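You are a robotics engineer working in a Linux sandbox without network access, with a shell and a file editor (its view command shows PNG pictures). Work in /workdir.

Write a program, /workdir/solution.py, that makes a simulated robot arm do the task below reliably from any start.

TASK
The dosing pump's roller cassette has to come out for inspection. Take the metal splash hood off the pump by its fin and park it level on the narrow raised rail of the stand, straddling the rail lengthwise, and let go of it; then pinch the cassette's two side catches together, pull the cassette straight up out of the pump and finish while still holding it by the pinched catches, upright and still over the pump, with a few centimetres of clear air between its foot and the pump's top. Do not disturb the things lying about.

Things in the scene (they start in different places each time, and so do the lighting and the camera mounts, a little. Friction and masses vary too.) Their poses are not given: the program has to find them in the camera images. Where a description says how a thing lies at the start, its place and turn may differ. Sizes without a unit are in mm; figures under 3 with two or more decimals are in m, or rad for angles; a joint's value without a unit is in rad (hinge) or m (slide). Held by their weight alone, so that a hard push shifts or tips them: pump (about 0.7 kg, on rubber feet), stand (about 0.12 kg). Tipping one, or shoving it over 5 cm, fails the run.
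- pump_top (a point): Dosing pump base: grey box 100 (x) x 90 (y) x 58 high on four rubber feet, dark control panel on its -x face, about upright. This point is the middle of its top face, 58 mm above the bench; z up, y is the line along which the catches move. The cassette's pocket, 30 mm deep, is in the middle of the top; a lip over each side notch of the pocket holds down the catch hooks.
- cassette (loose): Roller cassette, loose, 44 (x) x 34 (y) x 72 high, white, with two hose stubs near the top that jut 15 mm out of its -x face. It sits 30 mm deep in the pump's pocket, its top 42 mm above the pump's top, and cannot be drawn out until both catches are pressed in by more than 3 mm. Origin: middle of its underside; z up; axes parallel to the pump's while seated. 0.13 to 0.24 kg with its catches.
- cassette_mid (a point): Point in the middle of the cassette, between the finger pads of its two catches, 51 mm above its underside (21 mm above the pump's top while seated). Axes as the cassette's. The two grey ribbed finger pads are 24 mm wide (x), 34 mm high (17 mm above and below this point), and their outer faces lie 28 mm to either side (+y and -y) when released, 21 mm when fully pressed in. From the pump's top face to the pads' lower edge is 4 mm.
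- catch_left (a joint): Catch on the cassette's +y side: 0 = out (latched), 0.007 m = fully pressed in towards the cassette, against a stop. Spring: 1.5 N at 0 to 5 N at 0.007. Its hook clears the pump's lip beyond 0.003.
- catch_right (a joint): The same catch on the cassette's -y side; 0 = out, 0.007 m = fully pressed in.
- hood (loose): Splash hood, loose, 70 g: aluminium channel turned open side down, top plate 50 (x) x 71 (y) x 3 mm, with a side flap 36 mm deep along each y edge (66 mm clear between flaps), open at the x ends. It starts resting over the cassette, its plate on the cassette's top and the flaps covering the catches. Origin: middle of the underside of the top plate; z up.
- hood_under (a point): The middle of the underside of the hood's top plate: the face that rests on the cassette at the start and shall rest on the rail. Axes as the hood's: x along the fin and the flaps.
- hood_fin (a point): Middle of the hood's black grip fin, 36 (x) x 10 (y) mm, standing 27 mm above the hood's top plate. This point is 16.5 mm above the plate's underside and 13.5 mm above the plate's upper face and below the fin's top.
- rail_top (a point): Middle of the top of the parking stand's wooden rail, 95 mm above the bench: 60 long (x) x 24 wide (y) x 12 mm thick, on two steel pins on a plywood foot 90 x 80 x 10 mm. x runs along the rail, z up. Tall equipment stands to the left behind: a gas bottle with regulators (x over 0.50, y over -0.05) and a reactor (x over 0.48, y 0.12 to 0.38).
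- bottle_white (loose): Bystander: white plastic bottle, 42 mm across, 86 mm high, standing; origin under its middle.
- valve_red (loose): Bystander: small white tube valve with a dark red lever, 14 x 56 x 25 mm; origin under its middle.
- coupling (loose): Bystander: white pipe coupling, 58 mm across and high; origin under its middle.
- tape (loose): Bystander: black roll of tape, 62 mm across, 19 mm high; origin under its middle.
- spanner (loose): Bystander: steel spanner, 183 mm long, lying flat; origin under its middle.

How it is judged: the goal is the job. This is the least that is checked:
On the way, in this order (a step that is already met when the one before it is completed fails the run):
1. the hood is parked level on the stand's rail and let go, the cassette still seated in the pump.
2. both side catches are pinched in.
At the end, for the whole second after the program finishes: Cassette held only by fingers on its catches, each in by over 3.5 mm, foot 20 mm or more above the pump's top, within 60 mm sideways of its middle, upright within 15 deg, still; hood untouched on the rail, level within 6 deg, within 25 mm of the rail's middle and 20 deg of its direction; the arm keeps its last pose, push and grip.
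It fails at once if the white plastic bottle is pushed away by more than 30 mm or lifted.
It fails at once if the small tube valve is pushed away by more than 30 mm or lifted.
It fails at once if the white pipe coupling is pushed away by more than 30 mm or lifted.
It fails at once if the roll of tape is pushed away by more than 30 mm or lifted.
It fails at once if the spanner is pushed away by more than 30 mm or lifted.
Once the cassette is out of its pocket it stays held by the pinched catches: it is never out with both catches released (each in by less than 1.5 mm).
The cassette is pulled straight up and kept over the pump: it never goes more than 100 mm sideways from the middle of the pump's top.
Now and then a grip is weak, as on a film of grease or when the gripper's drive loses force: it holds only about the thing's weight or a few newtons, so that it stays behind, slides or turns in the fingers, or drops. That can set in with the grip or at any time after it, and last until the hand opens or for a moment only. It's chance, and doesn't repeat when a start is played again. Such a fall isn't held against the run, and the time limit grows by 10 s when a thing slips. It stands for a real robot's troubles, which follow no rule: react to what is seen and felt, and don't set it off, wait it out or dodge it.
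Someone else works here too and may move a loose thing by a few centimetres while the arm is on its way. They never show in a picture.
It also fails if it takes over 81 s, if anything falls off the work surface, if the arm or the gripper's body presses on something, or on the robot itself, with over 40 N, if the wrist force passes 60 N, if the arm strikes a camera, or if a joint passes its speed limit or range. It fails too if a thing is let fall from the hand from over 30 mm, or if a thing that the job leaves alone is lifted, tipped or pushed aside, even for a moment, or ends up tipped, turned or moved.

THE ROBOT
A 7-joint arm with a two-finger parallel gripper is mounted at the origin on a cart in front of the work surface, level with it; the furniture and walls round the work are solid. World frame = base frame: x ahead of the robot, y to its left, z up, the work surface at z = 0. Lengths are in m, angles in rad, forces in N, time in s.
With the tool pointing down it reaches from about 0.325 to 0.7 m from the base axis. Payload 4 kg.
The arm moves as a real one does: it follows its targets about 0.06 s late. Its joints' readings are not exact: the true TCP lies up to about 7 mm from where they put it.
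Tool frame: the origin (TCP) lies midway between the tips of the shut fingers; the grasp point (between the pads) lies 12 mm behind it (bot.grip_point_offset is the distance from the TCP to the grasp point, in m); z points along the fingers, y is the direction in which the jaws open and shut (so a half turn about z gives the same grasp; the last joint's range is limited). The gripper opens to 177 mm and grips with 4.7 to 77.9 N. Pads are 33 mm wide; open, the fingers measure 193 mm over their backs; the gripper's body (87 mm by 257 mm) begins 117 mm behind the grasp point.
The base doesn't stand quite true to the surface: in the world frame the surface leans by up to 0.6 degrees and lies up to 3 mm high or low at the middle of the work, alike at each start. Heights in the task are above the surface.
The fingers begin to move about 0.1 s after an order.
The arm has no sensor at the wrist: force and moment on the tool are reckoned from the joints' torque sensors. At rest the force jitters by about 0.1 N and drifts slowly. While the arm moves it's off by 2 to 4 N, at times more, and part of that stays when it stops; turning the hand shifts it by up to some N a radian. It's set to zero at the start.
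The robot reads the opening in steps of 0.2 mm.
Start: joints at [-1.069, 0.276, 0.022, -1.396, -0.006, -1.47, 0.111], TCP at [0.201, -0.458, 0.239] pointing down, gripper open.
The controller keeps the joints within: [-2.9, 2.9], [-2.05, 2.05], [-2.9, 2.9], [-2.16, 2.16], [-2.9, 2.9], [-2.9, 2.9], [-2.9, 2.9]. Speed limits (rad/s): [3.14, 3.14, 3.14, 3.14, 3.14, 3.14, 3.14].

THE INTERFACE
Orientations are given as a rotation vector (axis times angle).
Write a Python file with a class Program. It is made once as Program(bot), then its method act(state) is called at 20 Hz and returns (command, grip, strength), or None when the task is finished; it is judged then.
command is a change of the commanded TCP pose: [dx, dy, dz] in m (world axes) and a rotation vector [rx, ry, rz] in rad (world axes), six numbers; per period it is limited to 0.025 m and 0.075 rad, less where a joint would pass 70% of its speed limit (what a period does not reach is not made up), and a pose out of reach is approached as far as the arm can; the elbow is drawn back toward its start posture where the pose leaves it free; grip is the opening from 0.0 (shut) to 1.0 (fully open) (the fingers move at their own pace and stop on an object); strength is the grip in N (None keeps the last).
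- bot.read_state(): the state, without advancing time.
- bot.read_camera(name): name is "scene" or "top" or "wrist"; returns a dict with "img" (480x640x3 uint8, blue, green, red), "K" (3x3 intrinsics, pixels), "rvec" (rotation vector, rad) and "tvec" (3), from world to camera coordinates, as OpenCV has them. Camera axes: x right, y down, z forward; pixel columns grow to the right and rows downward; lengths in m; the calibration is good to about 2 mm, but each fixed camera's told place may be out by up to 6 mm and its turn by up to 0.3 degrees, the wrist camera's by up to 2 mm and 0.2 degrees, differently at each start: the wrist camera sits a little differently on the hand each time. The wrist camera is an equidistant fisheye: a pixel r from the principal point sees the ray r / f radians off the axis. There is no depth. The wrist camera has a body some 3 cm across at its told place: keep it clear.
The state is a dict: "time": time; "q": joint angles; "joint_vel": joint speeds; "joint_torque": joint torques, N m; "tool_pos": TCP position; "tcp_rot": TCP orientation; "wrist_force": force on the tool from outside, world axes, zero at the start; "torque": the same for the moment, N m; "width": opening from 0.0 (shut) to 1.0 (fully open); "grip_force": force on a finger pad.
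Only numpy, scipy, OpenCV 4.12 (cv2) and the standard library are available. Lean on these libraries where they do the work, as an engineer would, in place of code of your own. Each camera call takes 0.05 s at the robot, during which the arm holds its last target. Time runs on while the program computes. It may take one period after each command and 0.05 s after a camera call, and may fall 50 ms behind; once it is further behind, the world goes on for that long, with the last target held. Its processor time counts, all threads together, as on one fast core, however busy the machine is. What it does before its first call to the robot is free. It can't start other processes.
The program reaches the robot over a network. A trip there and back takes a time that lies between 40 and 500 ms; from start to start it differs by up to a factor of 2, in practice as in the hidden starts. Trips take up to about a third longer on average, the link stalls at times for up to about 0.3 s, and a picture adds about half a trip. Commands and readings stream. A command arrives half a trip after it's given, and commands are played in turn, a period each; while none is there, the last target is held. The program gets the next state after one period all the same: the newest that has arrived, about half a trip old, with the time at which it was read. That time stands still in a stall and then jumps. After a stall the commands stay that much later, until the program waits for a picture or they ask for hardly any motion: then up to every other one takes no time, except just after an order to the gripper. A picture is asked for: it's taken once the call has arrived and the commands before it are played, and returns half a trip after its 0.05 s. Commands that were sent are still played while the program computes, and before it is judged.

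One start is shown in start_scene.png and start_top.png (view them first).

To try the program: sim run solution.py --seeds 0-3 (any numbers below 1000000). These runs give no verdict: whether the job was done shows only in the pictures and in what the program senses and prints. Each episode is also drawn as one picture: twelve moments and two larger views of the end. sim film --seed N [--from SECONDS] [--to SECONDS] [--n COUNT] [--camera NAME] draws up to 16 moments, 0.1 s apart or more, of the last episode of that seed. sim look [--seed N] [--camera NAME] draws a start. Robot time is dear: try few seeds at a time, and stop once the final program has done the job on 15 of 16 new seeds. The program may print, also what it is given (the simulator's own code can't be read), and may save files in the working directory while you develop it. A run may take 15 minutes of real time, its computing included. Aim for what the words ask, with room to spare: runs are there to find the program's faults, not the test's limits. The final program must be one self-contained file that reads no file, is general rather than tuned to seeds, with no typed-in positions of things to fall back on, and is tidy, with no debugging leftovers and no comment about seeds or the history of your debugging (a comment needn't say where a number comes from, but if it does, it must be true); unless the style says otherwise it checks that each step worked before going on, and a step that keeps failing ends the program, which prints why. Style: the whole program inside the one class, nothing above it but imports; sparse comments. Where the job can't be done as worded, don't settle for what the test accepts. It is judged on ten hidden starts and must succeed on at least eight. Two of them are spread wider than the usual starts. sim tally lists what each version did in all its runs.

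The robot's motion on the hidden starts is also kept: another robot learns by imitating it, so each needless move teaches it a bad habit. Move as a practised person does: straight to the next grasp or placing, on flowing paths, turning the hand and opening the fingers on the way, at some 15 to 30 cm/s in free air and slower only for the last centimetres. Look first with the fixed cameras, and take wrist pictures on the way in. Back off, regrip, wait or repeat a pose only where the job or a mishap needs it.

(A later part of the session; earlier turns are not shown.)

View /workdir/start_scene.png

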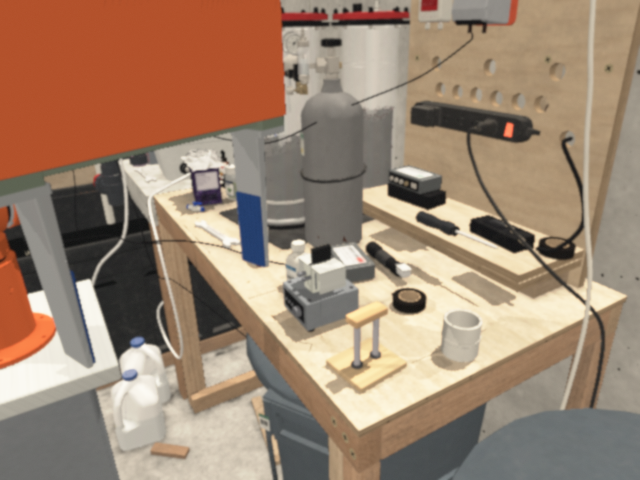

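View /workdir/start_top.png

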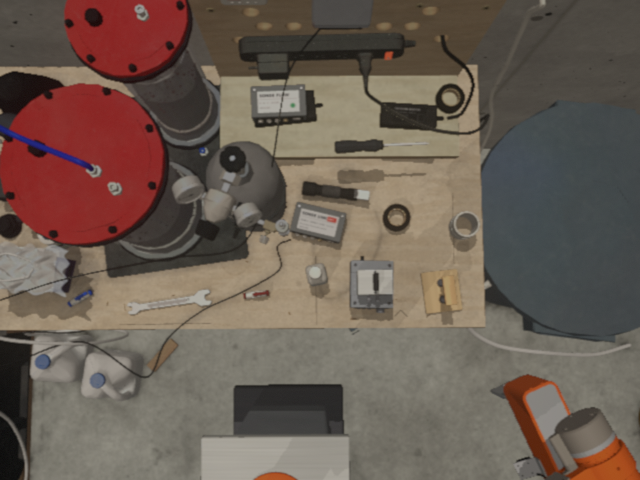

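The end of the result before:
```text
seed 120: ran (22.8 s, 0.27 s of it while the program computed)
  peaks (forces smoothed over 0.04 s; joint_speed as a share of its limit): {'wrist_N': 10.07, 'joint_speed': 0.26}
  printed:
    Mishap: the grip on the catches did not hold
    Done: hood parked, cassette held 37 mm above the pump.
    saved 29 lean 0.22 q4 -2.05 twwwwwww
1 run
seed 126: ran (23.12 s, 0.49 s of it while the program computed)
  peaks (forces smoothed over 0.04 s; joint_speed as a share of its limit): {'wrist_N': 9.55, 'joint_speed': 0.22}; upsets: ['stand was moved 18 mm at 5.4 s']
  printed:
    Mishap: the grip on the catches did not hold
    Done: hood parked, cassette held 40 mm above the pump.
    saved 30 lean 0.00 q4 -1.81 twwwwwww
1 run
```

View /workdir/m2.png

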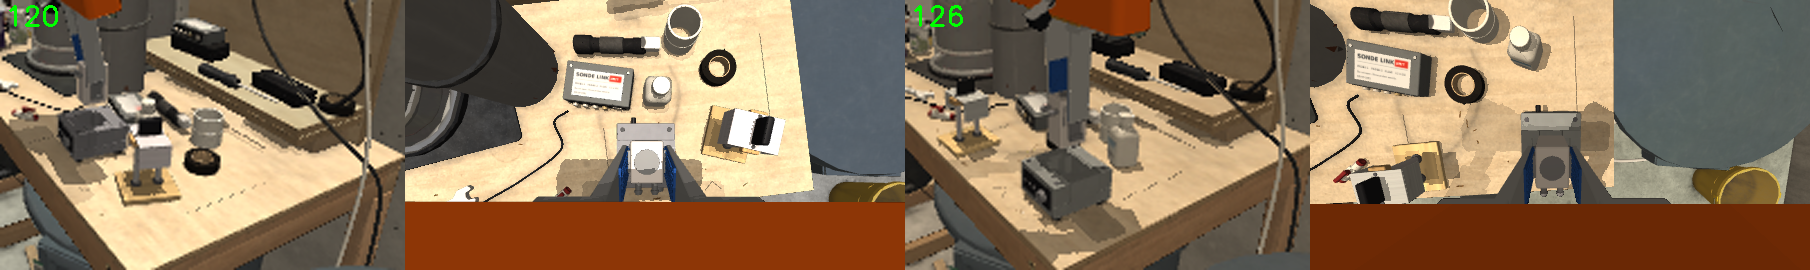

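```bash
cd /workdir && cat solution.py && cat ends.py
```

```bash
cd /workdir && sim tally
```

```text
import cv2
import numpy as np
from numpy.lib.stride_tricks import sliding_window_view
from scipy.spatial.transform import RigidTransform as Pose
from scipy.spatial.transform import Rotation as Rot


class Program:
    """Park the pump's hood on the stand's rail, then pinch the cassette and pull it out."""

    PERIOD, STROKE, TRIES = 0.05, 0.177, 4
    FAST, NEAR, SLOW, TOUCH = 0.26, 0.15, 0.08, 0.03  # m/s
    CARRY, CLEARANCE = 0.167, 0.038  # TCP above the bench; cassette's foot above the pump
    FIN_OPENING, CATCH_OPENING = 0.040, 0.076
    FIN_GRIP, CATCH_GRIP, LIGHT_GRIP, BUMP = 15.0, 25.0, 10.0, 18.0  # N

    # Boxes: half length, half width (0 for a disc), bottom, top, the weights of (brightness,
    # yellowness, redness) in the step from outside to inside, and whether that step's sign is known.
    BASE = (0.050, 0.045, 0.006, 0.058, (0, -2, -3), True)
    PLATE = (0.025, 0.0355, 0.0, 0.003, (0.6, 2, 8), False)
    FIN = (0.018, 0.005, 0.003, 0.030, (-1, 0, 0), True)
    FOOT = (0.045, 0.040, 0.0, 0.010, (0, 4, 0), True)
    RAIL = (0.030, 0.012, 0.083, 0.095, (0.7, 3, 3), False)
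    BLOCK = (0.022, 0.017, 0.0, 0.072, (0.5, 3, 3), True)
    WINDOW = (0.0128, 0, 0.072, 0.072, (-1, -1, 0), True)
    CHANNEL = (0.025, 0.0355, -0.036, 0.003)
    PUMP, HOOD, STAND, CASSETTE = [BASE], [PLATE, FIN], [FOOT, RAIL], [BLOCK, WINDOW]
    SEATED = [(*BLOCK[:2], 0.030, *BLOCK[3:]), WINDOW]
    HOODED_PUMP = [BASE, (*PLATE[:2], 0.100, 0.103, *PLATE[4:]), (*FIN[:2], 0.103, 0.130, *FIN[4:])]
    BARE_PUMP = [BASE, (*BLOCK[:2], 0.058, 0.100, *BLOCK[4:])]

    # How far a fit may stray from its start in x, y, z, roll, pitch and yaw.
    FLAT = (0.01, 0.01, 1e-4, 1e-4, 1e-4, 0.1)
    STANDING = (0.01, 0.01, 0.004, 0.005, 0.005, 0.1)
    RESTING = (0.005, 0.005, 0.0005, 0.003, 0.003, 0.1)
    GRIPPED = (0.005, 0.003, 0.005, 0.005, 0.03, 0.02)
    PINCHED = (0.005, 0.003, 0.03, 0.005, 0.05, 0.02)
    SLIPPED = (0.005, 0.005, 0.03, 0.01, 0.15, 0.05)
    FALLEN = (0.01, 0.01, 0.01, 0.2, 0.2, 0.2)

    class Mishap(Exception):
        """A step went wrong and is worth another try."""

    def __init__(self, bot):
        cv2.setNumThreads(1)
        self.bot = bot
        self.opening, self.strength = self.STROKE, self.FIN_GRIP
        self.steps = self.job()

    def act(self, state):
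        self.state = state
        try:
            return next(self.steps), self.opening / self.STROKE, self.strength
        except StopIteration:
            return None
        except RuntimeError as error:
            print("Stopped:", error)
            return None

    # ---- the job

    def job(self):
        self.target = self.tool()
        self.calibrate()
        self.survey()
        yield from self.persist(self.move_hood, "the hood could not be parked")
        yield from self.persist(self.pull_cassette, "the cassette could not be drawn out")

    def persist(self, step, complaint):
        for attempt in range(self.TRIES):
            try:
                return (yield from step(attempt > 0))
            except self.Mishap as mishap:
                print("Mishap:", mishap)
        raise RuntimeError(f"{complaint} in {self.TRIES} tries")

    def survey(self):
        for name in ("top", "top", "scene"):
            view = self.look(name)
            self.pump, self.stand = self.scan(view, self.HOODED_PUMP), self.scan(view, self.STAND)
            if self.pump is not None and self.stand is not None:
                self.hood = self.pump * self.upright(0, 0, 0.1)
                self.lean = self.lean_between(self.pump, self.stand)
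                return
        raise RuntimeError("the fixed cameras do not show both the pump and the stand")

    def scan(self, view, model):
        """Look for a thing over all of the bench that the arm reaches."""
        pose, seen, score = self.locate(view, model, self.upright(0.52, -0.2, 0), (0.18, 0.28), 0.8, self.FLAT, 0.003)
        return pose if seen + score > 0.7 else None

    def move_hood(self, again):
        if not self.holds_fin():
            self.opening = self.FIN_OPENING
            if not again:
                yield from self.move((self.hood * self.hand(0.05), self.FAST))
            if again or not self.see_hood_on_pump():
                yield from self.find_hood()
            if not self.on_rail():
                yield from self.grip_fin()
        if self.holds_fin():
            yield from self.carry_hood()
            yield from self.set_hood_down()
        yield from self.return_to_pump()
        self.check_hood_parked()

    def see_hood_on_pump(self):
        """Measure the pump and its hood from close by, and the stand too if it is in the picture."""
        view = self.look("wrist")
        pump, _, _ = self.locate(view, self.HOODED_PUMP, self.pump, 0.07, 0.4, self.FLAT)
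        hood = pump * self.upright(0, 0, 0.1)
        pump, pump_seen = self.fit(self.hide(view, hood, self.PLATE), self.PUMP, pump, self.STANDING, (6, 4, 2))
        hood, _ = self.fit(view, self.HOOD, self.at_height(hood, pump.translation[2] + 0.1), self.RESTING, (6, 4, 2))
        hood, hood_seen = self.fit(view, self.HOOD, hood, self.STANDING, (2, 2))
        if min(pump_seen, hood_seen) < 0.5:
            return False
        self.pump = self.at_height(pump, (pump.translation[2] + hood.translation[2] - 0.1) / 2)
        self.hood, _ = self.fit(view, self.HOOD, self.at_height(hood, self.bench() + 0.1), self.RESTING, (2, 2))
        stand, seen, score = self.locate(view, self.STAND, self.stand, 0.06, 0.3, self.STANDING)
        if seen > 0.7 and score > 0.25:
            self.stand = self.at_height(stand, self.bench())
        return True

    def find_hood(self):
        """Look for the hood, fin up, on the pump, the rail or the bench, and end above it."""
        if self.target.translation[2] < self.bench() + 0.145:
            yield from self.move((self.at_height(self.target, self.bench() + 0.155), self.NEAR))
        viewpoints = [(-0.06, 0), (-0.1, -0.07), (-0.1, 0.07)]
        for _ in range(2 * self.TRIES):
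            view, fits = self.look("wrist"), []
            for z in (0.098, 0.036):
                near = self.upright(*self.hood.translation[:2], self.bench() + z, self.yaw(self.hood))
                fits.append(self.locate(view, self.HOOD, near, 0.15, np.pi / 2, self.FALLEN, 0.003))
            hood, seen, score = max(fits, key=lambda fit: fit[1] + fit[2])
            if seen > 0.7 and score > 0.2 and self.tilt(hood) < 0.6:
                self.hood, self.lean = hood, self.lean_between(hood, self.stand)
                above = self.upright(*hood.translation[:2], self.bench(), self.yaw(hood)) * self.hand(0.155)
                error = above.inv() * self.target
                if np.linalg.norm(error.translation) < 0.04 and error.rotation.magnitude() < 0.4:
                    return
            elif viewpoints:
                x, y = self.hood.translation[:2] + viewpoints.pop(0)
                above = self.upright(max(x, 0.38), y, self.bench()) * self.hand(0.18)
            else:
                break
            yield from self.move((above, self.FAST))
        raise RuntimeError("the hood is not lying fin up anywhere near where it was lost")

    def grip_fin(self):
        self.lean = max(self.lean, self.lean_between(self.hood, self.stand))
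        self.held = self.hand(0.012 + 0.014 * self.lean)  # a leaning fingertip's corner dips
        yield from self.approach(self.hood * self.hand(0.041), self.hood * self.held)
        yield from self.close(self.holds_fin, "fin")

    def carry_hood(self):
        """Stop a little short of the rail, where the camera sees it beside the hood, and find it."""
        z = self.bench() + self.CARRY
        side = np.sign((self.stand.inv() * self.target).translation[1])
        short = self.stand * self.upright(0, 0.05 * side, 0) * self.hand(0)
        yield from self.move((self.at_height(self.target, z + 0.003), self.NEAR), (self.at_height(short, z), self.FAST),
                             keep=self.holds_fin)
        view = self.see_hood_in_hand()
        stand, seen, score = self.locate(view, self.STAND, self.stand, 0.07, 0.4, self.STANDING)
        if seen < 0.6 or score < 0.14:
            stand = self.scan(self.look("scene"), self.STAND)
            self.stand = self.stand if stand is None else stand
            raise self.Mishap("the stand is not where it was")
        self.stand = stand

    def set_hood_down(self):
        place = self.stand * self.upright(0, 0, 0.095) * self.held
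        z = place.translation[2]
        yield from self.approach(self.at_height(place, z + 0.047), self.at_height(place, z + 0.006), self.holds_fin)
        unloaded = self.state["wrist_force"][2]
        yield from self.move((place, self.TOUCH), keep=self.holds_fin)
        _, seen = self.fit(self.see_hood_in_hand(), self.STAND, self.stand, self.RESTING)
        if seen < 0.6 or not self.on_rail():
            raise self.Mishap("the hood did not come down on the rail")
        gap = (self.stand.inv() * self.tool() * self.held.inv()).translation[2] - 0.095
        if gap > 0.0025 and self.state["wrist_force"][2] < unloaded + 2:
            yield from self.shift([0, 0, 0.002 - min(gap, 0.006)])
        self.opening = self.CATCH_OPENING
        yield from self.hold(1)

    def see_hood_in_hand(self):
        """Measure how the hood hangs in the fingers. Returns the picture with the hood masked."""
        if self.holds_fin():
            view = self.look("wrist")
            hood, seen = self.fit_held(view, self.HOOD, self.GRIPPED)
        if not self.holds_fin():
            self.hood = self.tool() * self.held.inv()
            raise self.Mishap("the hood slipped out of the fingers")
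        if seen > 0.5:
            self.held = hood.inv() * view["tool"]
        self.hood = view["tool"] * self.held.inv()
        return self.hide(view, self.hood, self.CHANNEL)

    def on_rail(self):
        offset = self.stand.inv() * self.hood
        return (np.all(np.abs(offset.translation - [0, 0, 0.095]) < [0.012, 0.007, 0.008])
                and self.tilt(offset) < 0.09 and abs(self.yaw(offset)) < 0.15)

    def return_to_pump(self):
        self.opening = self.CATCH_OPENING
        lean = max(self.lean, self.lean_between(self.stand, self.pump))
        self.lean = min(lean, max(0.2, self.lean_between(self.pump, self.pump)))
        yield from self.move((self.stand * self.hand(0.15, lean), self.NEAR), (self.pump * self.hand(0.135), self.FAST))
        self.view = self.look("wrist")

    def check_hood_parked(self):
        self.hood = self.stand * self.upright(0, 0, 0.095)
        for name in ("wrist", "top", "scene"):
            view = self.view if name == "wrist" else self.look(name)
            _, seen, score = self.locate(view, self.HOOD, self.hood, 0.018, 0.1, self.FLAT)
            if seen + score > 1:
                return
        raise self.Mishap("the hood is not seen on the rail")

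    def pull_cassette(self, again):
        self.opening, self.strength = self.CATCH_OPENING, self.CATCH_GRIP
        if again:
            yield from self.wait_open()
            yield from self.move((self.at_height(self.target, self.bench() + 0.145), self.NEAR))
            self.view = self.look("wrist")
        pump, _, _ = self.locate(self.view, self.BARE_PUMP, self.pump, 0.07, 0.4, self.FLAT)
        pump, seen = self.fit(self.view, self.PUMP, pump, self.STANDING, (5, 3, 2))
        if seen < 0.5:
            raise self.Mishap("the pump is not seen")
        self.pump, seat = pump, pump * self.upright(0, 0, 0.028)
        if again:
            fits = [self.fit(self.view, self.SEATED, seat * self.upright(0, 0, z), self.SLIPPED) for z in (0, 0.015, 0.03)]
            cassette, seen = max(fits, key=lambda fit: fit[1])
        else:
            cassette, seen = self.fit(self.view, self.SEATED, seat, self.RESTING)
        if seen < 0.5:
            raise self.Mishap("the cassette is not seen standing in its pocket")
        self.held = self.hand(0.043 + 0.008 * self.lean)
        yield from self.approach(cassette * self.hand(0.082), cassette * self.held)
        yield from self.close(self.holds_catches, "catches")
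        yield from self.draw_out(seat)

    def draw_out(self, seat):
        """Lift until the cassette is seen to hang clear, upright and without sliding."""
        clear, tolerance, crooked = seat * self.upright(0, 0, 0.030 + self.CLEARANCE), 0.003, False
        for _ in range(self.TRIES):
            goal = clear * self.held
            if not crooked:
                goal = self.at_height(self.target, goal.translation[2])
            yield from self.move((goal, self.SLOW), keep=self.holds_catches)
            view = self.look("wrist")
            cassette, seen = self.fit_held(view, self.CASSETTE, self.PINCHED)
            slid = (view["tool"] * self.held.inv()).translation[2] - cassette.translation[2]
            air = (seat.inv() * cassette).translation[2] - 0.030
            if seen > 0.5:
                self.held, crooked = cassette.inv() * view["tool"], air > 0.005 and self.tilt(cassette) > 0.14
            if not self.holds_catches():
                break
            if seen > 0.5 and slid < tolerance and air > self.CLEARANCE - 0.007 and not crooked:
                print(f"Done: hood parked, cassette held {1000 * air:.0f} mm above the pump.")
                return
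            tolerance = 0.001
        else:
            if seen <= 0.5:
                raise RuntimeError("the catches are held, but the cassette cannot be made out")
        if self.width() > 0.037 and slid < 0.03:
            yield from self.put_back(seat)
        raise self.Mishap("the grip on the catches did not hold")

    def put_back(self, seat):
        """Lower the cassette into its pocket, so that the hand may open. The pocket is tight: one
        bottom edge goes in first and is slid to the wall. A light grip gives way if it jams."""
        def edge_at(x, z, tip):
            edge = Pose.from_components([x - 0.022, 0, 0.030 + z], Rot.from_euler("y", -tip))
            return seat * edge * self.upright(0.022, 0, 0) * self.held

        legs = [(seat * self.held, self.TOUCH)]
        if self.target.translation[2] > edge_at(0, -0.003, 0).translation[2]:
            legs[:0] = [(edge_at(0.004, 0.004, 0.17), self.SLOW), (edge_at(0.004, -0.005, 0.17), self.TOUCH),
                        (edge_at(-0.001, -0.005, 0.17), 0.02), (edge_at(-0.001, -0.007, 0), 0.02)]
        self.strength, unloaded = self.LIGHT_GRIP, self.state["wrist_force"][2]
        yield from self.move(*legs, keep=lambda: self.state["wrist_force"][2] < unloaded + 9 and self.width() > 0.037)

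    def holds_fin(self):
        return 0.007 < self.width() < 0.014

    def holds_catches(self):
        return 0.037 < self.width() < 0.045

    # ---- geometry

    @staticmethod
    def upright(x, y, z, yaw=0.0):
        return Pose.from_components([x, y, z], Rot.from_euler("z", yaw))

    @staticmethod
    def at_height(pose, z):
< truncated lines 297-320 >
... for y in np.linspace(-0.13, 0.13, 14)]
        for t in np.linspace(0, 1, 9):
            x, y, _ = (1 - t) * a.translation + t * b.translation
            front = self.upright(x, y, 0, (1 - t) * self.yaw(a) + t * self.yaw(b)).apply(edge)
            overlap = np.where(front[:, 1] > -0.075, front[:, 0] - 0.51, 0).max()
            need = max(need, np.arctan(overlap / 0.18), (np.hypot(x, y) - 0.66) / 0.3)
            limit = min(limit, 2.3 * (np.hypot(x, y) - 0.35))
        return min(need, limit)

    # ---- motion

    def tool(self):
        return Pose.from_components(self.state["tool_pos"], Rot.from_rotvec(self.state["tcp_rot"]))

    def width(self):
        return self.state["width"] * self.STROKE

    def move(self, *legs, keep=lambda: True):
        """Follow (pose, speed) legs with rounded corners; brake if keep() turns false."""
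        steps, last = [], self.target
        for pose, speed in legs:
            change = np.r_[pose.translation - last.translation, (pose.rotation * last.rotation.inv()).as_rotvec()]
            swing = np.arctan2(*pose.translation[1::-1]) - np.arctan2(*last.translation[1::-1])
            duration = max(np.linalg.norm(change[:3]) / speed, np.linalg.norm(change[3:]), abs(change[5] - swing) / 1.3)
            count = int(duration / self.PERIOD) + 1
            steps += [change / count] * count
            last = pose
        window = np.hanning(min(len(steps), 7) + 2)[1:-1]
        steps = np.apply_along_axis(np.convolve, 0, steps, window / window.sum())
        for i, step in enumerate(steps):
            if self.state["wrist_force"] @ step[:3] < -self.BUMP * np.linalg.norm(step[:3]):
                yield from map(self.advance, -steps[max(i - 10, 0):i][::-1])
                raise self.Mishap("the hand ran into something")
            if not keep():
                yield from map(self.advance, [0.6 * step, 0.3 * step])
                return
            yield self.advance(step)

    def advance(self, step):
        self.target = Pose.from_components(self.target.translation + step[:3], Rot.from_rotvec(step[3:]) * self.target.rotation)
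        return step

    def shift(self, offset):
        """Make up for a small tracking error; the target stays as it is."""
        for _ in range(2):
            yield np.r_[offset, 0, 0, 0] / 2

    def hold(self, periods):
        for _ in range(periods):
            yield np.zeros(6)

    def approach(self, above, goal, keep=lambda: True):
        """Come down on a goal and take out the arm's sideways lag."""
        yield from self.move((above, self.NEAR), (goal, self.SLOW), keep=keep)
        axis = above.translation - goal.translation
        if not keep():
            return
        for _ in range(20):
            error = self.state["tool_pos"] - goal.translation
            along = error @ axis / (axis @ axis)
            if along < 0.4:
                yield from self.shift(np.clip(0.7 * (along * axis - error), -0.004, 0.004))
                return
            yield from self.hold(1)

    def close(self, holds, name):
        """Close until the grip is felt to be firm; a feeble grip is taken anew."""
        opening = self.opening
        for _ in range(2):
            self.opening = 0.0
            for _ in range(26):
                yield from self.hold(1)
                if holds() and self.state["grip_force"] > 0.7 * self.strength:
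                    return
            self.opening = opening
            yield from self.wait_open()
        raise self.Mishap(f"the fingers did not close firmly on the {name}")

    def wait_open(self):
        for _ in range(30):
            if self.width() > self.opening - 0.008:
                return
            yield from self.hold(1)
        raise RuntimeError("the fingers do not open")

    # ---- vision

    def calibrate(self):
        """Take the camera's place from the resting hand, and its sideways error from the blue pads."""
        view = self.bot.read_camera("wrist")
        self.mount = Pose.from_components(view["tvec"], Rot.from_rotvec(view["rvec"])) * self.tool()
        lens = dict(view, fisheye=True, R=self.mount.rotation.as_matrix(), tvec=self.mount.translation)
        blue, green, red = cv2.split(np.float32(view["img"]))
        pixels = np.argwhere((blue > 1.5 * red + 8) & (blue > 1.2 * green + 8))[:, ::-1]
        pads = self.project(lens, np.array([[0, side * self.width() / 2, -0.03] for side in (-1, 1)]))
        blobs = [pixels[np.linalg.norm(pixels - pad, axis=1) < 70] for pad in pads]
        self.sideways = 0.0
        if min(map(len, blobs)) > 500:
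            error = np.mean([blob[:, 0].mean() for blob in blobs]) - pads[:, 0].mean()
            self.sideways = np.clip(0.23 * error / view["K"][0, 0], -0.003, 0.003)

    def look(self, name):
        picture = self.bot.read_camera(name)
        self.state = self.bot.read_state()
        return self.prepare(picture, name)

    def prepare(self, picture, name):
        # Ratios of colours hardly change in shadow, so work on logarithms.
        log = cv2.LUT(picture["img"], np.log(np.arange(256, dtype=np.float32) + 8))
        colour = cv2.transform(log, np.float32([[1 / 3, 1 / 3, 1 / 3], [-1, 0.5, 0.5], [0, -1, 1]]))
        camera = Pose.from_components(picture["tvec"], Rot.from_rotvec(picture["rvec"]))
        view = dict(picture, fisheye=name == "wrist", R=camera.rotation.as_matrix(), eye=camera.inv().translation,
                    colour=cv2.GaussianBlur(colour, (0, 0), 0.7), free=np.ones(log.shape[:2], np.uint8))
        if name == "wrist":
            tool, half = camera.inv() * self.mount, self.width() / 2 + 0.001
            view.update(tool=tool, tvec=camera.translation + [self.sideways, 0, 0])
            sections = ((0.015, 0.006, 0), (0.019, 0.009, -0.03), (0.018, 0.012, -0.13))
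            for side in (-1, 1):
                self.mask(view, tool.apply([[x * a, side * (half + y * b), z]
                                            for x in (-1, 1) for y in (0, 1) for a, b, z in sections]))
            for y in np.arange(-0.14, 0.13, 0.02):
                self.mask(view, tool.apply([[x, y + dy, -0.13] for x in (-0.08, 0.019) for dy in (0, 0.02)]))
        return view

    @staticmethod
    def project(view, points):
        p = points @ view["R"].T + view["tvec"]
        r = np.hypot(p[..., 0], p[..., 1]) + 1e-9
        scale = np.arctan2(r, p[..., 2]) / r if view["fisheye"] else 1 / p[..., 2]
        return p[..., :2] * scale[..., None] * view["K"][0, 0] + view["K"][:2, 2]

    def mask(self, view, points):
        hull = cv2.convexHull(np.int32(self.project(view, points).round()))
        cv2.fillConvexPoly(view["free"], hull, 0)
        cv2.polylines(view["free"], [hull], True, 0, 4)

    def hide(self, view, pose, *boxes):
        view = dict(view, free=view["free"].copy())
        for box in boxes:
            self.mask(view, pose.apply([[x * box[0], y * box[1], z] for x in (-1, 1) for y in (-1, 1) for z in box[2:4]]))
        return view

    @staticmethod
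    def outline(box, spacing, eye):
        """Points on the level edges of a box's silhouette, and the outward normal at each."""
        if box[1] == 0:
            angles = np.linspace(0, 2 * np.pi, 40, endpoint=False)
            normals = np.c_[np.cos(angles), np.sin(angles), 0 * angles]
            return box[0] * normals + [0, 0, box[3]], normals
        points, normals, half = [], [], np.array([box[0], box[1], 0])
        for normal in np.array([[1.0, 0, 0], [0, 1, 0], [-1, 0, 0], [0, -1, 0]]):
            along = np.abs(normal[[1, 0, 2]]) * half
            count = max(2, int(2 * along.sum() / spacing))
            z = box[2] if normal @ (eye - normal * half) > 0 else box[3]
            points.append(normal * half + np.outer(np.linspace(-1, 1, count + 2)[1:-1], along) + [0, 0, z])
            normals.append(np.tile(normal, (count, 1)))
        return np.vstack(points), np.vstack(normals)

    @staticmethod
    def contrast(box, step):
        weighted = step * np.float32(box[4])
        return weighted.sum(-1) if box[5] else np.linalg.norm(weighted, axis=-1)

    def search(self, view, model, guess, reach, turn, cell):
        """The upright poses, on a grid about a guess, with most contrast across the model's outlines."""
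        x0, y0, z0 = guess.translation
        nx, ny = (np.broadcast_to(reach, 2) / cell).astype(int)
        yaws = self.yaw(guess) + np.linspace(-turn, turn, 2 * int(turn / 0.08) + 1)
        score = np.zeros((len(yaws), 2 * ny + 1, 2 * nx + 1), np.float32)
        for box in model:
            for i, yaw in enumerate(yaws):
                eye = self.upright(x0, y0, z0, yaw).inv().apply(view["eye"])
                points, normals = self.outline(box, 0.007, eye)
                points += (eye - points) * (box[3] - points[:, 2:]) / (eye[2] - points[:, 2:])
                if i == 0:
                    rim = int((np.hypot(*box[:2]) + (box[3] - box[2]) * np.hypot(*eye[:2]) / (eye[2] - box[3])) / cell) + 8
                    x, y = np.meshgrid(x0 + cell * np.arange(-nx - rim, nx + rim + 1),
                                       y0 + cell * np.arange(-ny - rim, ny + rim + 1))
                    pixels = np.float32(self.project(view, np.dstack([x, y, np.full_like(x, z0 + box[3])])))
                    plan = cv2.remap(view["colour"], pixels, None, cv2.INTER_LINEAR)
                    free = cv2.remap(view["free"], pixels, None, cv2.INTER_NEAREST)
                    gx, gy = cv2.Sobel(plan, -1, 1, 0, scale=0.25), cv2.Sobel(plan, -1, 0, 1, scale=0.25)
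                if i % 3 == 0:
                    c, s = np.float32([np.cos(yaw + 0.08), np.sin(yaw + 0.08)])
                    u, v = self.contrast(box, c * gx + s * gy), self.contrast(box, c * gy - s * gx)
                    norm = free / (np.hypot(u, v) + 0.2)
                    sides = [-u, -v, u, v] if box[5] else [u - v, v - u] * 2
                    sides = np.array([cv2.GaussianBlur(side * norm, (3, 3), 0.7) for side in sides])
                    windows = sliding_window_view(sides, score.shape[1:], axis=(1, 2))
                col, row, _ = (Rot.from_euler("z", yaw).apply(points) / cell + rim).round().astype(int).T
                side = np.argmax(normals[:, :2] @ [[1, 0, -1, 0], [0, 1, 0, -1]], axis=1)
                score[i] += windows[side, row, col].mean(0) / len(model)
        peaks = []
        while len(peaks) < 4 and score.max() > 0.6 * (peaks[0][1] if peaks else 0):
            i, row, col = np.unravel_index(score.argmax(), score.shape)
            peaks.append((self.upright(x0 + (col - nx) * cell, y0 + (row - ny) * cell, z0, yaws[i]), score.max()))
            score[max(i - 3, 0):i + 4, max(row - 4, 0):row + 5, max(col - 4, 0):col + 5] = 0
        return peaks

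    def locate(self, view, model, guess, reach, turn, spread, cell=0.002):
        """Search, then fit each candidate. Returns the best's pose, share of outline found and score."""
        reaches = (5, 4, 3, 2) if view["fisheye"] else (3, 2)
        fits = [(*self.fit(view, model, pose, spread, reaches), score)
                for pose, score in self.search(view, model, guess, reach, turn, cell)]
        return max(fits, key=lambda fit: fit[1] + fit[2], default=(guess, 0.0, 0.0))

    def edges(self, view, model, pose, reach):
        """For each visible outline point: the point, its normal in the picture, where along that
        normal the strongest edge within reach pixels lies, and whether there is one."""
        eye, rows = pose.inv().apply(view["eye"]), []
        offsets = np.arange(-reach - 1, reach + 1.1, 0.5)
        for k, box in enumerate(model):
            points, normals = self.outline(box, 0.003, eye)
            pixels = self.project(view, pose.apply(points))
            along = self.project(view, pose.apply(points + np.cross(normals, [0, 0, 1e-3]))) - pixels
            inward = along[:, ::-1] * [-1, 1] / np.linalg.norm(along, axis=1, keepdims=True)
            lines = np.float32(pixels[:, None] + offsets[:, None] * inward[:, None])
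            profile = cv2.remap(view["colour"], lines, None, cv2.INTER_LINEAR)
            free = cv2.remap(self.hide(view, pose, *model[k + 1:])["free"], lines, None, cv2.INTER_NEAREST)
            edge = self.contrast(box, profile[:, 2:] - profile[:, :-2])
            peak = (edge * free[:, 1:-1])[:, 1:-1].argmax(1) + 1
            a, b, c = np.take_along_axis(edge, peak[:, None] + [-1, 0, 1], 1).T
            shift = offsets[peak + 1] + 0.25 * np.clip((c - a) / np.maximum(2 * b - a - c, 1e-6), -1, 1)
            found = (b > 0.06) & (b >= a) & (b >= c)
            rows.append(np.c_[points, inward, (pixels * inward).sum(1) + shift, found][free[:, len(offsets) // 2] > 0])
        rows = np.vstack(rows)
        return rows[:, :3], rows[:, 3:5], rows[:, 5], rows[:, 6]

    def fit(self, view, model, start, spread, reaches=(4, 3, 2)):
        """Fit a model's outlines to the picture. Returns the pose and the share of outline found."""
        def moved(p):
            return start * Pose.from_components(p[:3], Rot.from_rotvec(p[3:]))

        def misses(p):
            return (self.project(view, moved(p).apply(points)) * inward).sum(1) - goal

        p, prior = np.zeros(6), np.array(spread) ** -2.0
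        for reach in reaches:
            points, inward, goal, found = self.edges(view, model, moved(p), reach)
            if len(points) < 12:
                return start, 0.0
            miss, step = misses(p), np.zeros(6)
            slope = np.column_stack([misses(p + 1e-5 * unit) - miss for unit in np.eye(6)]) / 1e-5
            for scale in (reach, reach / 2, reach / 4, reach / 4):
                weighted = slope.T * found / (1 + ((miss + slope @ step) / scale) ** 2)
                step = -np.linalg.solve(weighted @ slope + np.diag(prior), weighted @ miss + prior * p)
            p = p + step
        return moved(p), np.mean(found * (np.abs(misses(p)) < 1))

    def fit_held(self, view, model, spread):
        """Fit the thing in the hand; if it is not as it was gripped, try it slid and turned."""
        best = self.fit(view, model, view["tool"] * self.held.inv(), spread)
        if best[1] > 0.7:
            return best
        for turn in (0, -0.25, 0.25):
            turned = view["tool"] * Pose.from_rotation(Rot.from_euler("y", turn)) * self.held.inv()
            for drop in (0, 0.006, 0.012, 0.018, 0.024):
                fit = self.fit(view, model, self.upright(0, 0, -drop) * turned, self.SLIPPED)
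                if fit[1] > best[1] + 0.08:
                    best = fit
        return best
import cv2,numpy as np,sys,glob,os
ims=[]
for s in sys.argv[1:]:
    f=max(glob.glob('pics/film_*_%s.png'%s),key=os.path.getmtime); im=cv2.imread(f)
    a=np.hstack([cv2.resize(im[530:650,1000:1180],(405,270),interpolation=cv2.INTER_CUBIC),im[760:1030,60:560]]); cv2.putText(a,s,(5,25),0,.9,(0,255,0),2); ims.append(a)
ims+=[ims[0]*0]*(len(ims)%2)
cv2.imwrite('m2.png',np.vstack([np.hstack(ims[i:i+2]) for i in range(0,len(ims),2)]))
```

```text
versions 1-7: 15 runs
version 8, dev.py: 1 runs, on seeds 112; peak wrist force 8 N, highest fall 0 mm, largest shift of a thing to be left alone 0 mm
version 9, dev.py: 1 runs, on seeds 132; peak wrist force 4 N, highest fall 84 mm, largest shift of a thing to be left alone 0 mm
version 10, dev.py: 6 runs, on seeds 200-205; peak wrist force 15 N, highest fall 0 mm, largest shift of a thing to be left alone 0 mm
version 11, solution.py: 8 runs, on seeds 300-307; peak wrist force 9 N, highest fall 0 mm, largest shift of a thing to be left alone 0 mm
version 12, dev.py: 1 runs, on seeds 302; peak wrist force 6 N, highest fall 0 mm, largest shift of a thing to be left alone 0 mm
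version 13, solution.py: 8 runs, on seeds 400-407; peak wrist force 10 N, highest fall 0 mm, largest shift of a thing to be left alone 0 mm
version 14, dev.py: 1 runs, on seeds 132; peak wrist force 9 N, highest fall 80 mm, largest shift of a thing to be left alone 0 mm
version 15, dev.py: 1 runs, on seeds 120; peak wrist force 11 N, highest fall 7 mm, largest shift of a thing to be left alone 0 mm
version 16, dev.py: 1 runs, on seeds 120; peak wrist force 6 N, highest fall 7 mm, largest shift of a thing to be left alone 0 mm
version 17, dev.py: 2 runs, on seeds 113,134; peak wrist force 9 N, highest fall 0 mm, largest shift of a thing to be left alone 0 mm
version 18, dev.py: 1 runs, on seeds 120; peak wrist force 10 N, highest fall 0 mm, largest shift of a thing to be left alone 0 mm
version 19, dev.py: 1 runs, on seeds 126; peak wrist force 10 N, highest fall 0 mm, largest shift of a thing to be left alone 0 mm
The program as it stands hasn't run.
```

```bash
cd /workdir && sed -n 292,325p solution.py; sim run solution.py --seeds 500-507
```

```text
    def upright(x, y, z, yaw=0.0):
        return Pose.from_components([x, y, z], Rot.from_euler("z", yaw))

    @staticmethod
    def at_height(pose, z):
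        return Pose.from_components([*pose.translation[:2], z], pose.rotation)

    @staticmethod
    def yaw(pose):
        matrix = pose.as_matrix()
        return np.arctan2(-matrix[0, 1], matrix[1, 1])

    @staticmethod
    def tilt(pose):
        return np.arccos(np.clip(pose.as_matrix()[2, 2], -1, 1))

    def bench(self):
        return self.pump.translation[2]

    def hand(self, height, lean=None):
        """The tool's pose over a thing's origin, jaws along its y, leaning back about the jaw axis."""
        lean = self.lean if lean is None else lean
        return Pose.from_components([0, 0, height], Rot.from_euler("xy", [np.pi, -lean]))

    def lean_between(self, a, b):
        """The lean that keeps the gripper's body off the gas regulators and the wrist within
        reach on the way from a to b, as far as the elbow's range allows."""
        need, limit = 0.0, 0.35
        edge = [[0.044, y, 0] for y in np.linspace(-0.13, 0.13, 14)]
        for t in np.linspace(0, 1, 9):
            x, y, _ = (1 - t) * a.translation + t * b.translation
            front = self.upright(x, y, 0, (1 - t) * self.yaw(a) + t * self.yaw(b)).apply(edge)
            overlap = np.where(front[:, 1] > -0.075, front[:, 0] - 0.51, 0).max()
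            need = max(need, np.arctan(overlap / 0.18), (np.hypot(x, y) - 0.66) / 0.3)
seed 500: ran (14.8 s, 0.66 s of it while the program computed)
  peaks (forces smoothed over 0.04 s; joint_speed as a share of its limit): {'wrist_N': 7.41, 'joint_speed': 0.26}; upsets: ['stand was moved 22 mm at 5.7 s']
  printed:
    Done: hood parked, cassette held 37 mm above the pump.
seed 501: ran (14.77 s, 0.38 s of it while the program computed)
  peaks (forces smoothed over 0.04 s; joint_speed as a share of its limit): {'wrist_N': 9.44, 'joint_speed': 0.21}
  printed:
    Done: hood parked, cassette held 37 mm above the pump.
seed 502: ran (16.44 s, 0.62 s of it while the program computed)
  peaks (forces smoothed over 0.04 s; joint_speed as a share of its limit): {'wrist_N': 4.84, 'joint_speed': 0.22}; upsets: ['stand was moved 20 mm at 2.2 s']
  printed:
    Done: hood parked, cassette held 40 mm above the pump.
seed 503: ran (14.04 s, 0.51 s of it while the program computed)
  peaks (forces smoothed over 0.04 s; joint_speed as a share of its limit): {'wrist_N': 8.34, 'joint_speed': 0.39}
  printed:
    Done: hood parked, cassette held 39 mm above the pump.
seed 504: ran (14.15 s, 0.51 s of it while the program computed)
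  peaks (forces smoothed over 0.04 s; joint_speed as a share of its limit): {'wrist_N': 3.19, 'joint_speed': 0.16}
  printed:
    Done: hood parked, cassette held 39 mm above the pump.
seed 505: ran (15.03 s, 0.72 s of it while the program computed)
  peaks (forces smoothed over 0.04 s; joint_speed as a share of its limit): {'wrist_N': 3.14, 'joint_speed': 0.2}
  printed:
    Done: hood parked, cassette held 40 mm above the pump.
seed 506: ran (14.27 s, 0.62 s of it while the program computed)
  peaks (forces smoothed over 0.04 s; joint_speed as a share of its limit): {'wrist_N': 6.69, 'joint_speed': 0.37}; upsets: ['stand was moved 34 mm at 2.3 s']
  printed:
    Done: hood parked, cassette held 37 mm above the pump.
seed 507: ran (15.8 s, 0.54 s of it while the program computed)
  peaks (forces smoothed over 0.04 s; joint_speed as a share of its limit): {'wrist_N': 8.38, 'joint_speed': 0.24}
  printed:
    Done: hood parked, cassette held 37 mm above the pump.
seed 500 drawn, picture: /workdir/pics/film_55_500.png
seed 501 drawn, picture: /workdir/pics/film_55_501.png
seed 502 drawn, picture: /workdir/pics/film_55_502.png
seed 503 drawn, picture: /workdir/pics/film_55_503.png
seed 504 drawn, picture: /workdir/pics/film_55_504.png
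seed 505 drawn, picture: /workdir/pics/film_55_505.png
seed 506 drawn, picture: /workdir/pics/film_55_506.png
seed 507 drawn, picture: /workdir/pics/film_55_507.png
8 run
```

```bash
cd /workdir && python3 ends.py 500 501 502 503 504 505 506 507
```

View /workdir/m2.png

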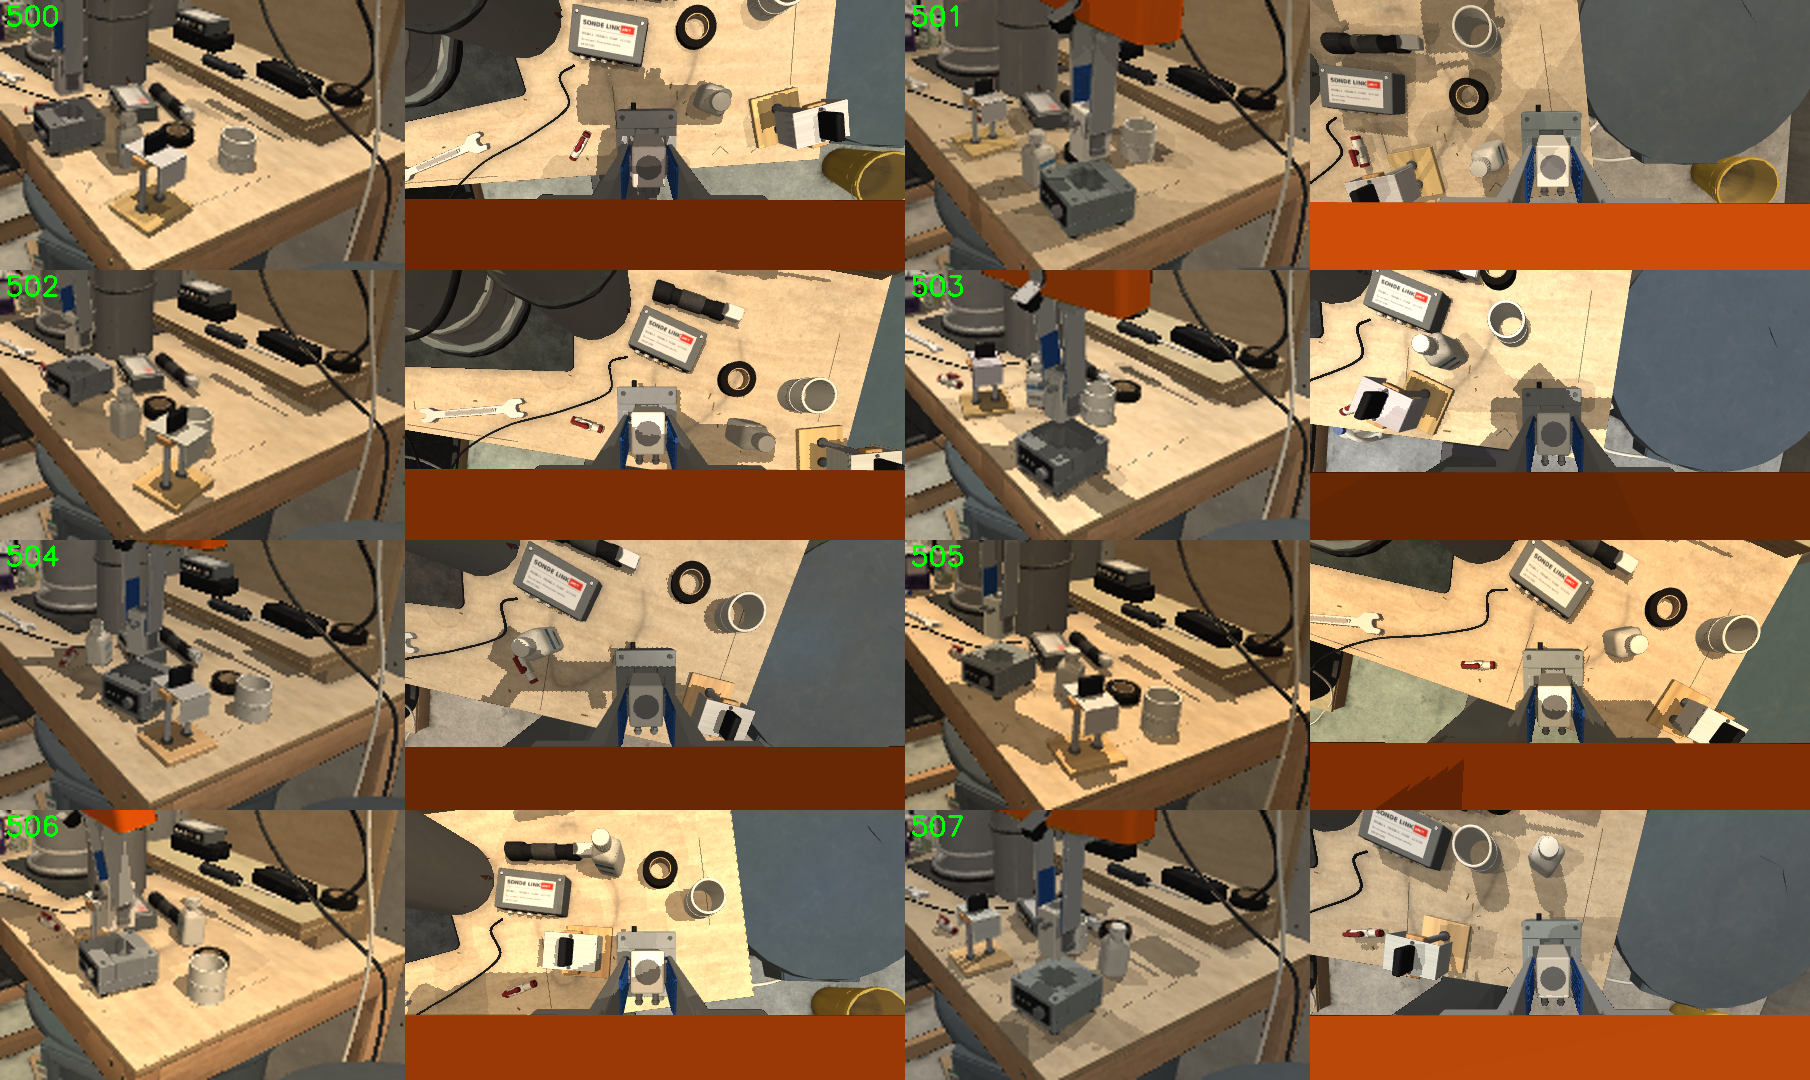

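```bash
cd /workdir && sim run solution.py --seeds 508-515 | grep -v 'drawn,' ; python3 ends.py 508 509 510 511 512 513 514 515
```

View /workdir/m2.png

```text
seed 508: ran (16.73 s, 0.52 s of it while the program computed)
  peaks (forces smoothed over 0.04 s; joint_speed as a share of its limit): {'wrist_N': 3.13, 'joint_speed': 0.16}; upsets: ['stand was moved 34 mm at 6.7 s']
  printed:
    Done: hood parked, cassette held 38 mm above the pump.
seed 509: ran (15.01 s, 0.62 s of it while the program computed)
  peaks (forces smoothed over 0.04 s; joint_speed as a share of its limit): {'wrist_N': 5.42, 'joint_speed': 0.3}
  printed:
    Done: hood parked, cassette held 38 mm above the pump.
seed 510: ran (15.21 s, 0.59 s of it while the program computed)
  peaks (forces smoothed over 0.04 s; joint_speed as a share of its limit): {'wrist_N': 8.7, 'joint_speed': 0.19}
  printed:
    Done: hood parked, cassette held 39 mm above the pump.
seed 511: ran (16.17 s, 0.68 s of it while the program computed)
  peaks (forces smoothed over 0.04 s; joint_speed as a share of its limit): {'wrist_N': 8.04, 'joint_speed': 0.24}
  printed:
    Done: hood parked, cassette held 38 mm above the pump.
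seed 512: ran (13.72 s, 0.42 s of it while the program computed)
  peaks (forces smoothed over 0.04 s; joint_speed as a share of its limit): {'wrist_N': 8.33, 'joint_speed': 0.15}
  printed:
    Done: hood parked, cassette held 40 mm above the pump.
seed 513: ran (14.35 s, 0.49 s of it while the program computed)
  peaks (forces smoothed over 0.04 s; joint_speed as a share of its limit): {'wrist_N': 5.9, 'joint_speed': 0.22}; upsets: ['stand was moved 31 mm at 2.0 s']
  printed:
    Done: hood parked, cassette held 38 mm above the pump.
seed 514: ran (13.99 s, 0.46 s of it while the program computed)
  peaks (forces smoothed over 0.04 s; joint_speed as a share of its limit): {'wrist_N': 9.82, 'joint_speed': 0.16}
  printed:
    Done: hood parked, cassette held 39 mm above the pump.
seed 515: ran (15.73 s, 0.68 s of it while the program computed)
  peaks (forces smoothed over 0.04 s; joint_speed as a share of its limit): {'wrist_N': 7.37, 'joint_speed': 0.16}
  printed:
    Done: hood parked, cassette held 38 mm above the pump.
8 run
```

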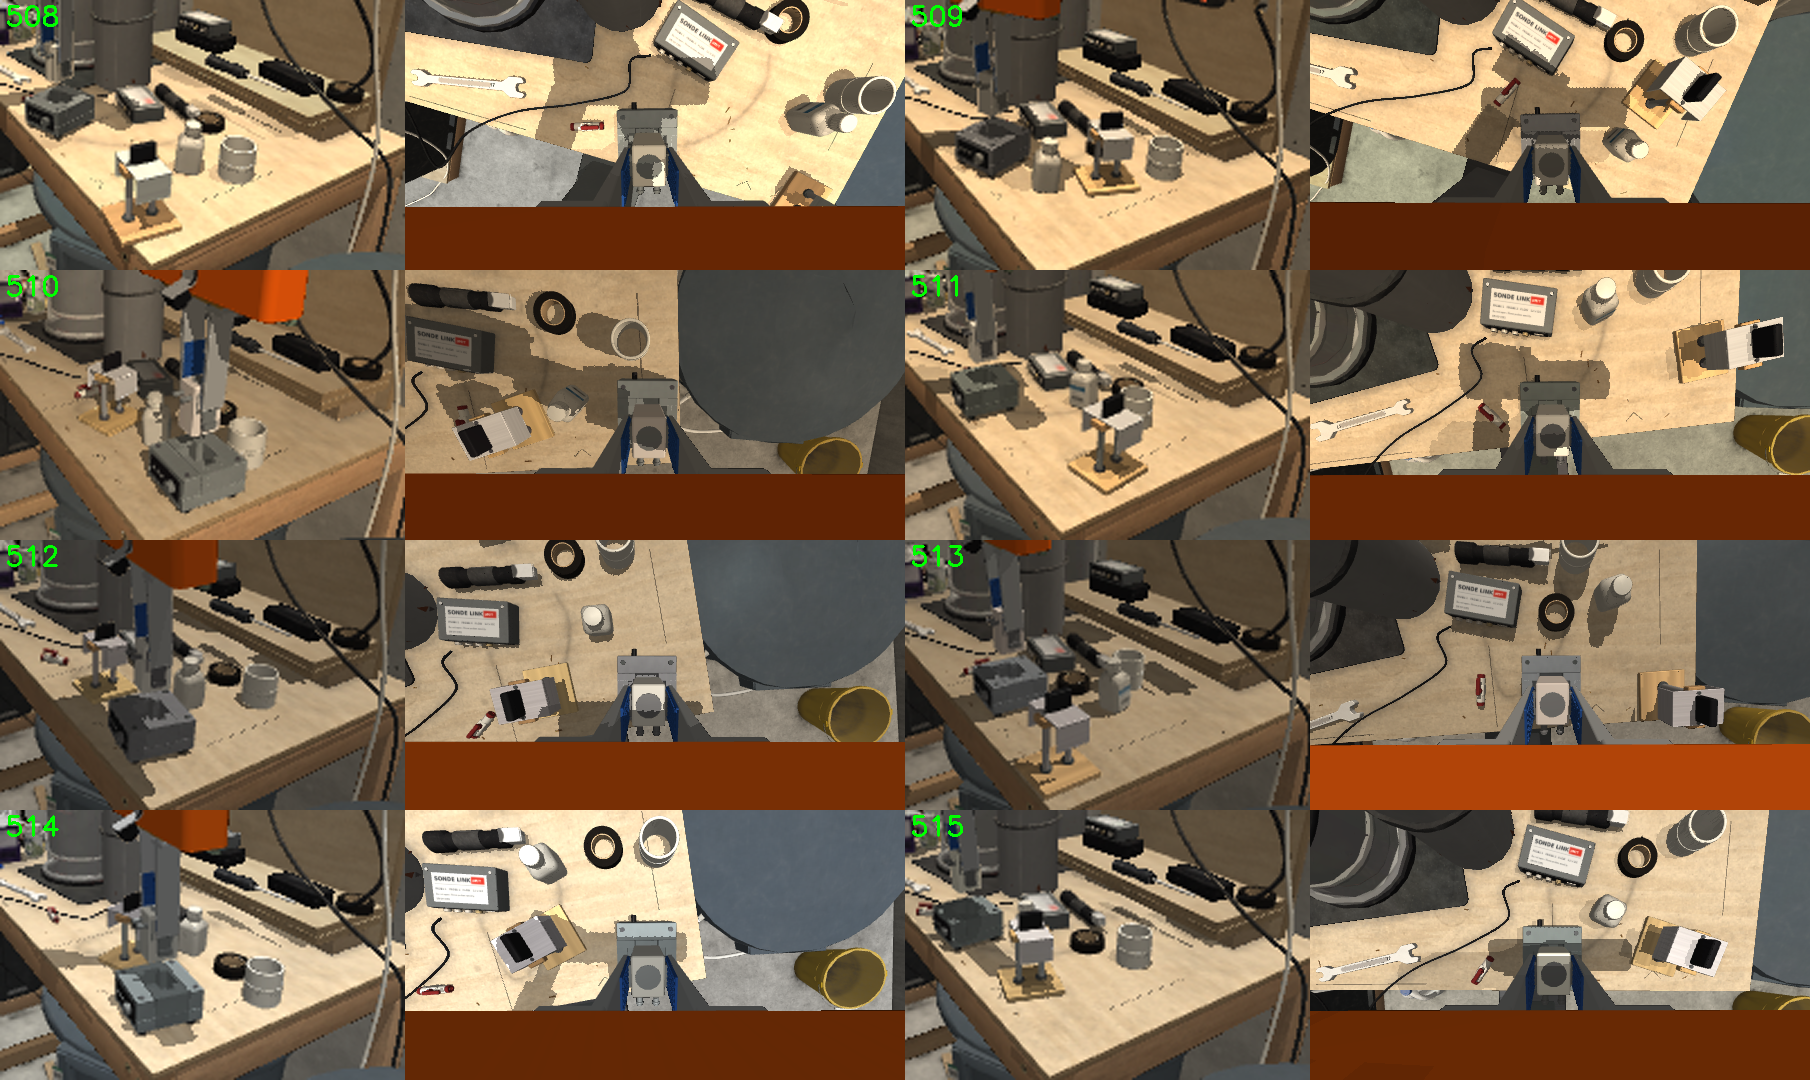

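```bash
cd /workdir && sim tally | tail -4; grep -nE 'seed|debug|open\(|imwrite|pickle|TODO' solution.py; ls pics | grep _508
```

```bash
cd /workdir && cp "$(ls -t pics/film_*_508.png | head -1)" last.png
```

View /workdir/last.png

```text
version 17, dev.py: 2 runs, on seeds 113,134; peak wrist force 9 N, highest fall 0 mm, largest shift of a thing to be left alone 0 mm
version 18, dev.py: 1 runs, on seeds 120; peak wrist force 10 N, highest fall 0 mm, largest shift of a thing to be left alone 0 mm
version 19, dev.py: 1 runs, on seeds 126; peak wrist force 10 N, highest fall 0 mm, largest shift of a thing to be left alone 0 mm
version 20, solution.py as it stands: 16 runs, on seeds 500-515; peak wrist force 10 N, highest fall 0 mm, largest shift of a thing to be left alone 0 mm
222:            yield from self.wait_open()
395:            yield from self.wait_open()
398:    def wait_open(self):
film_63_508.png
```

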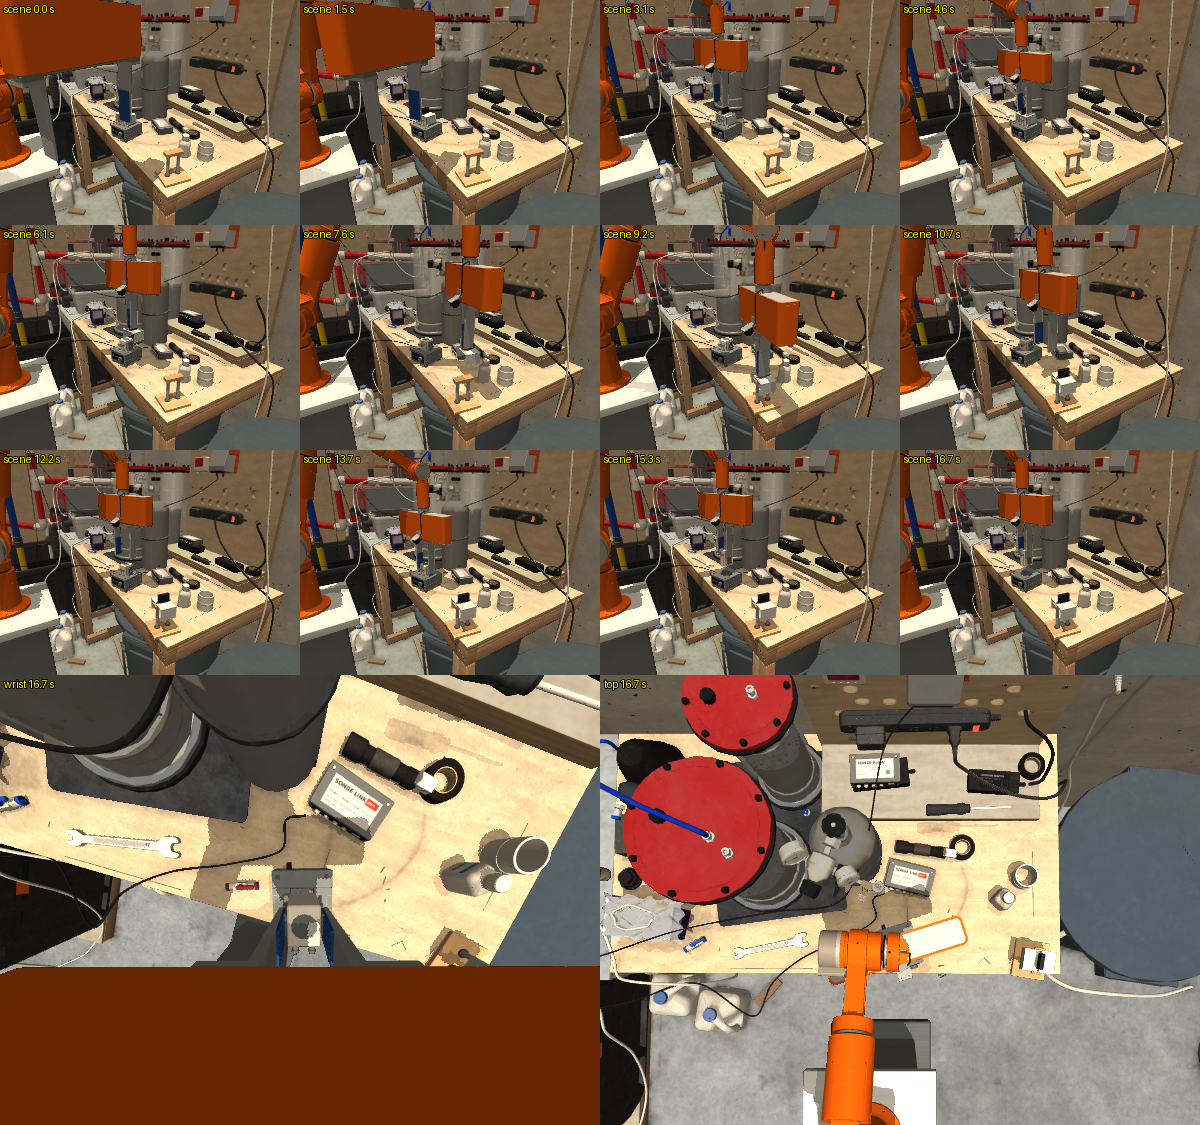

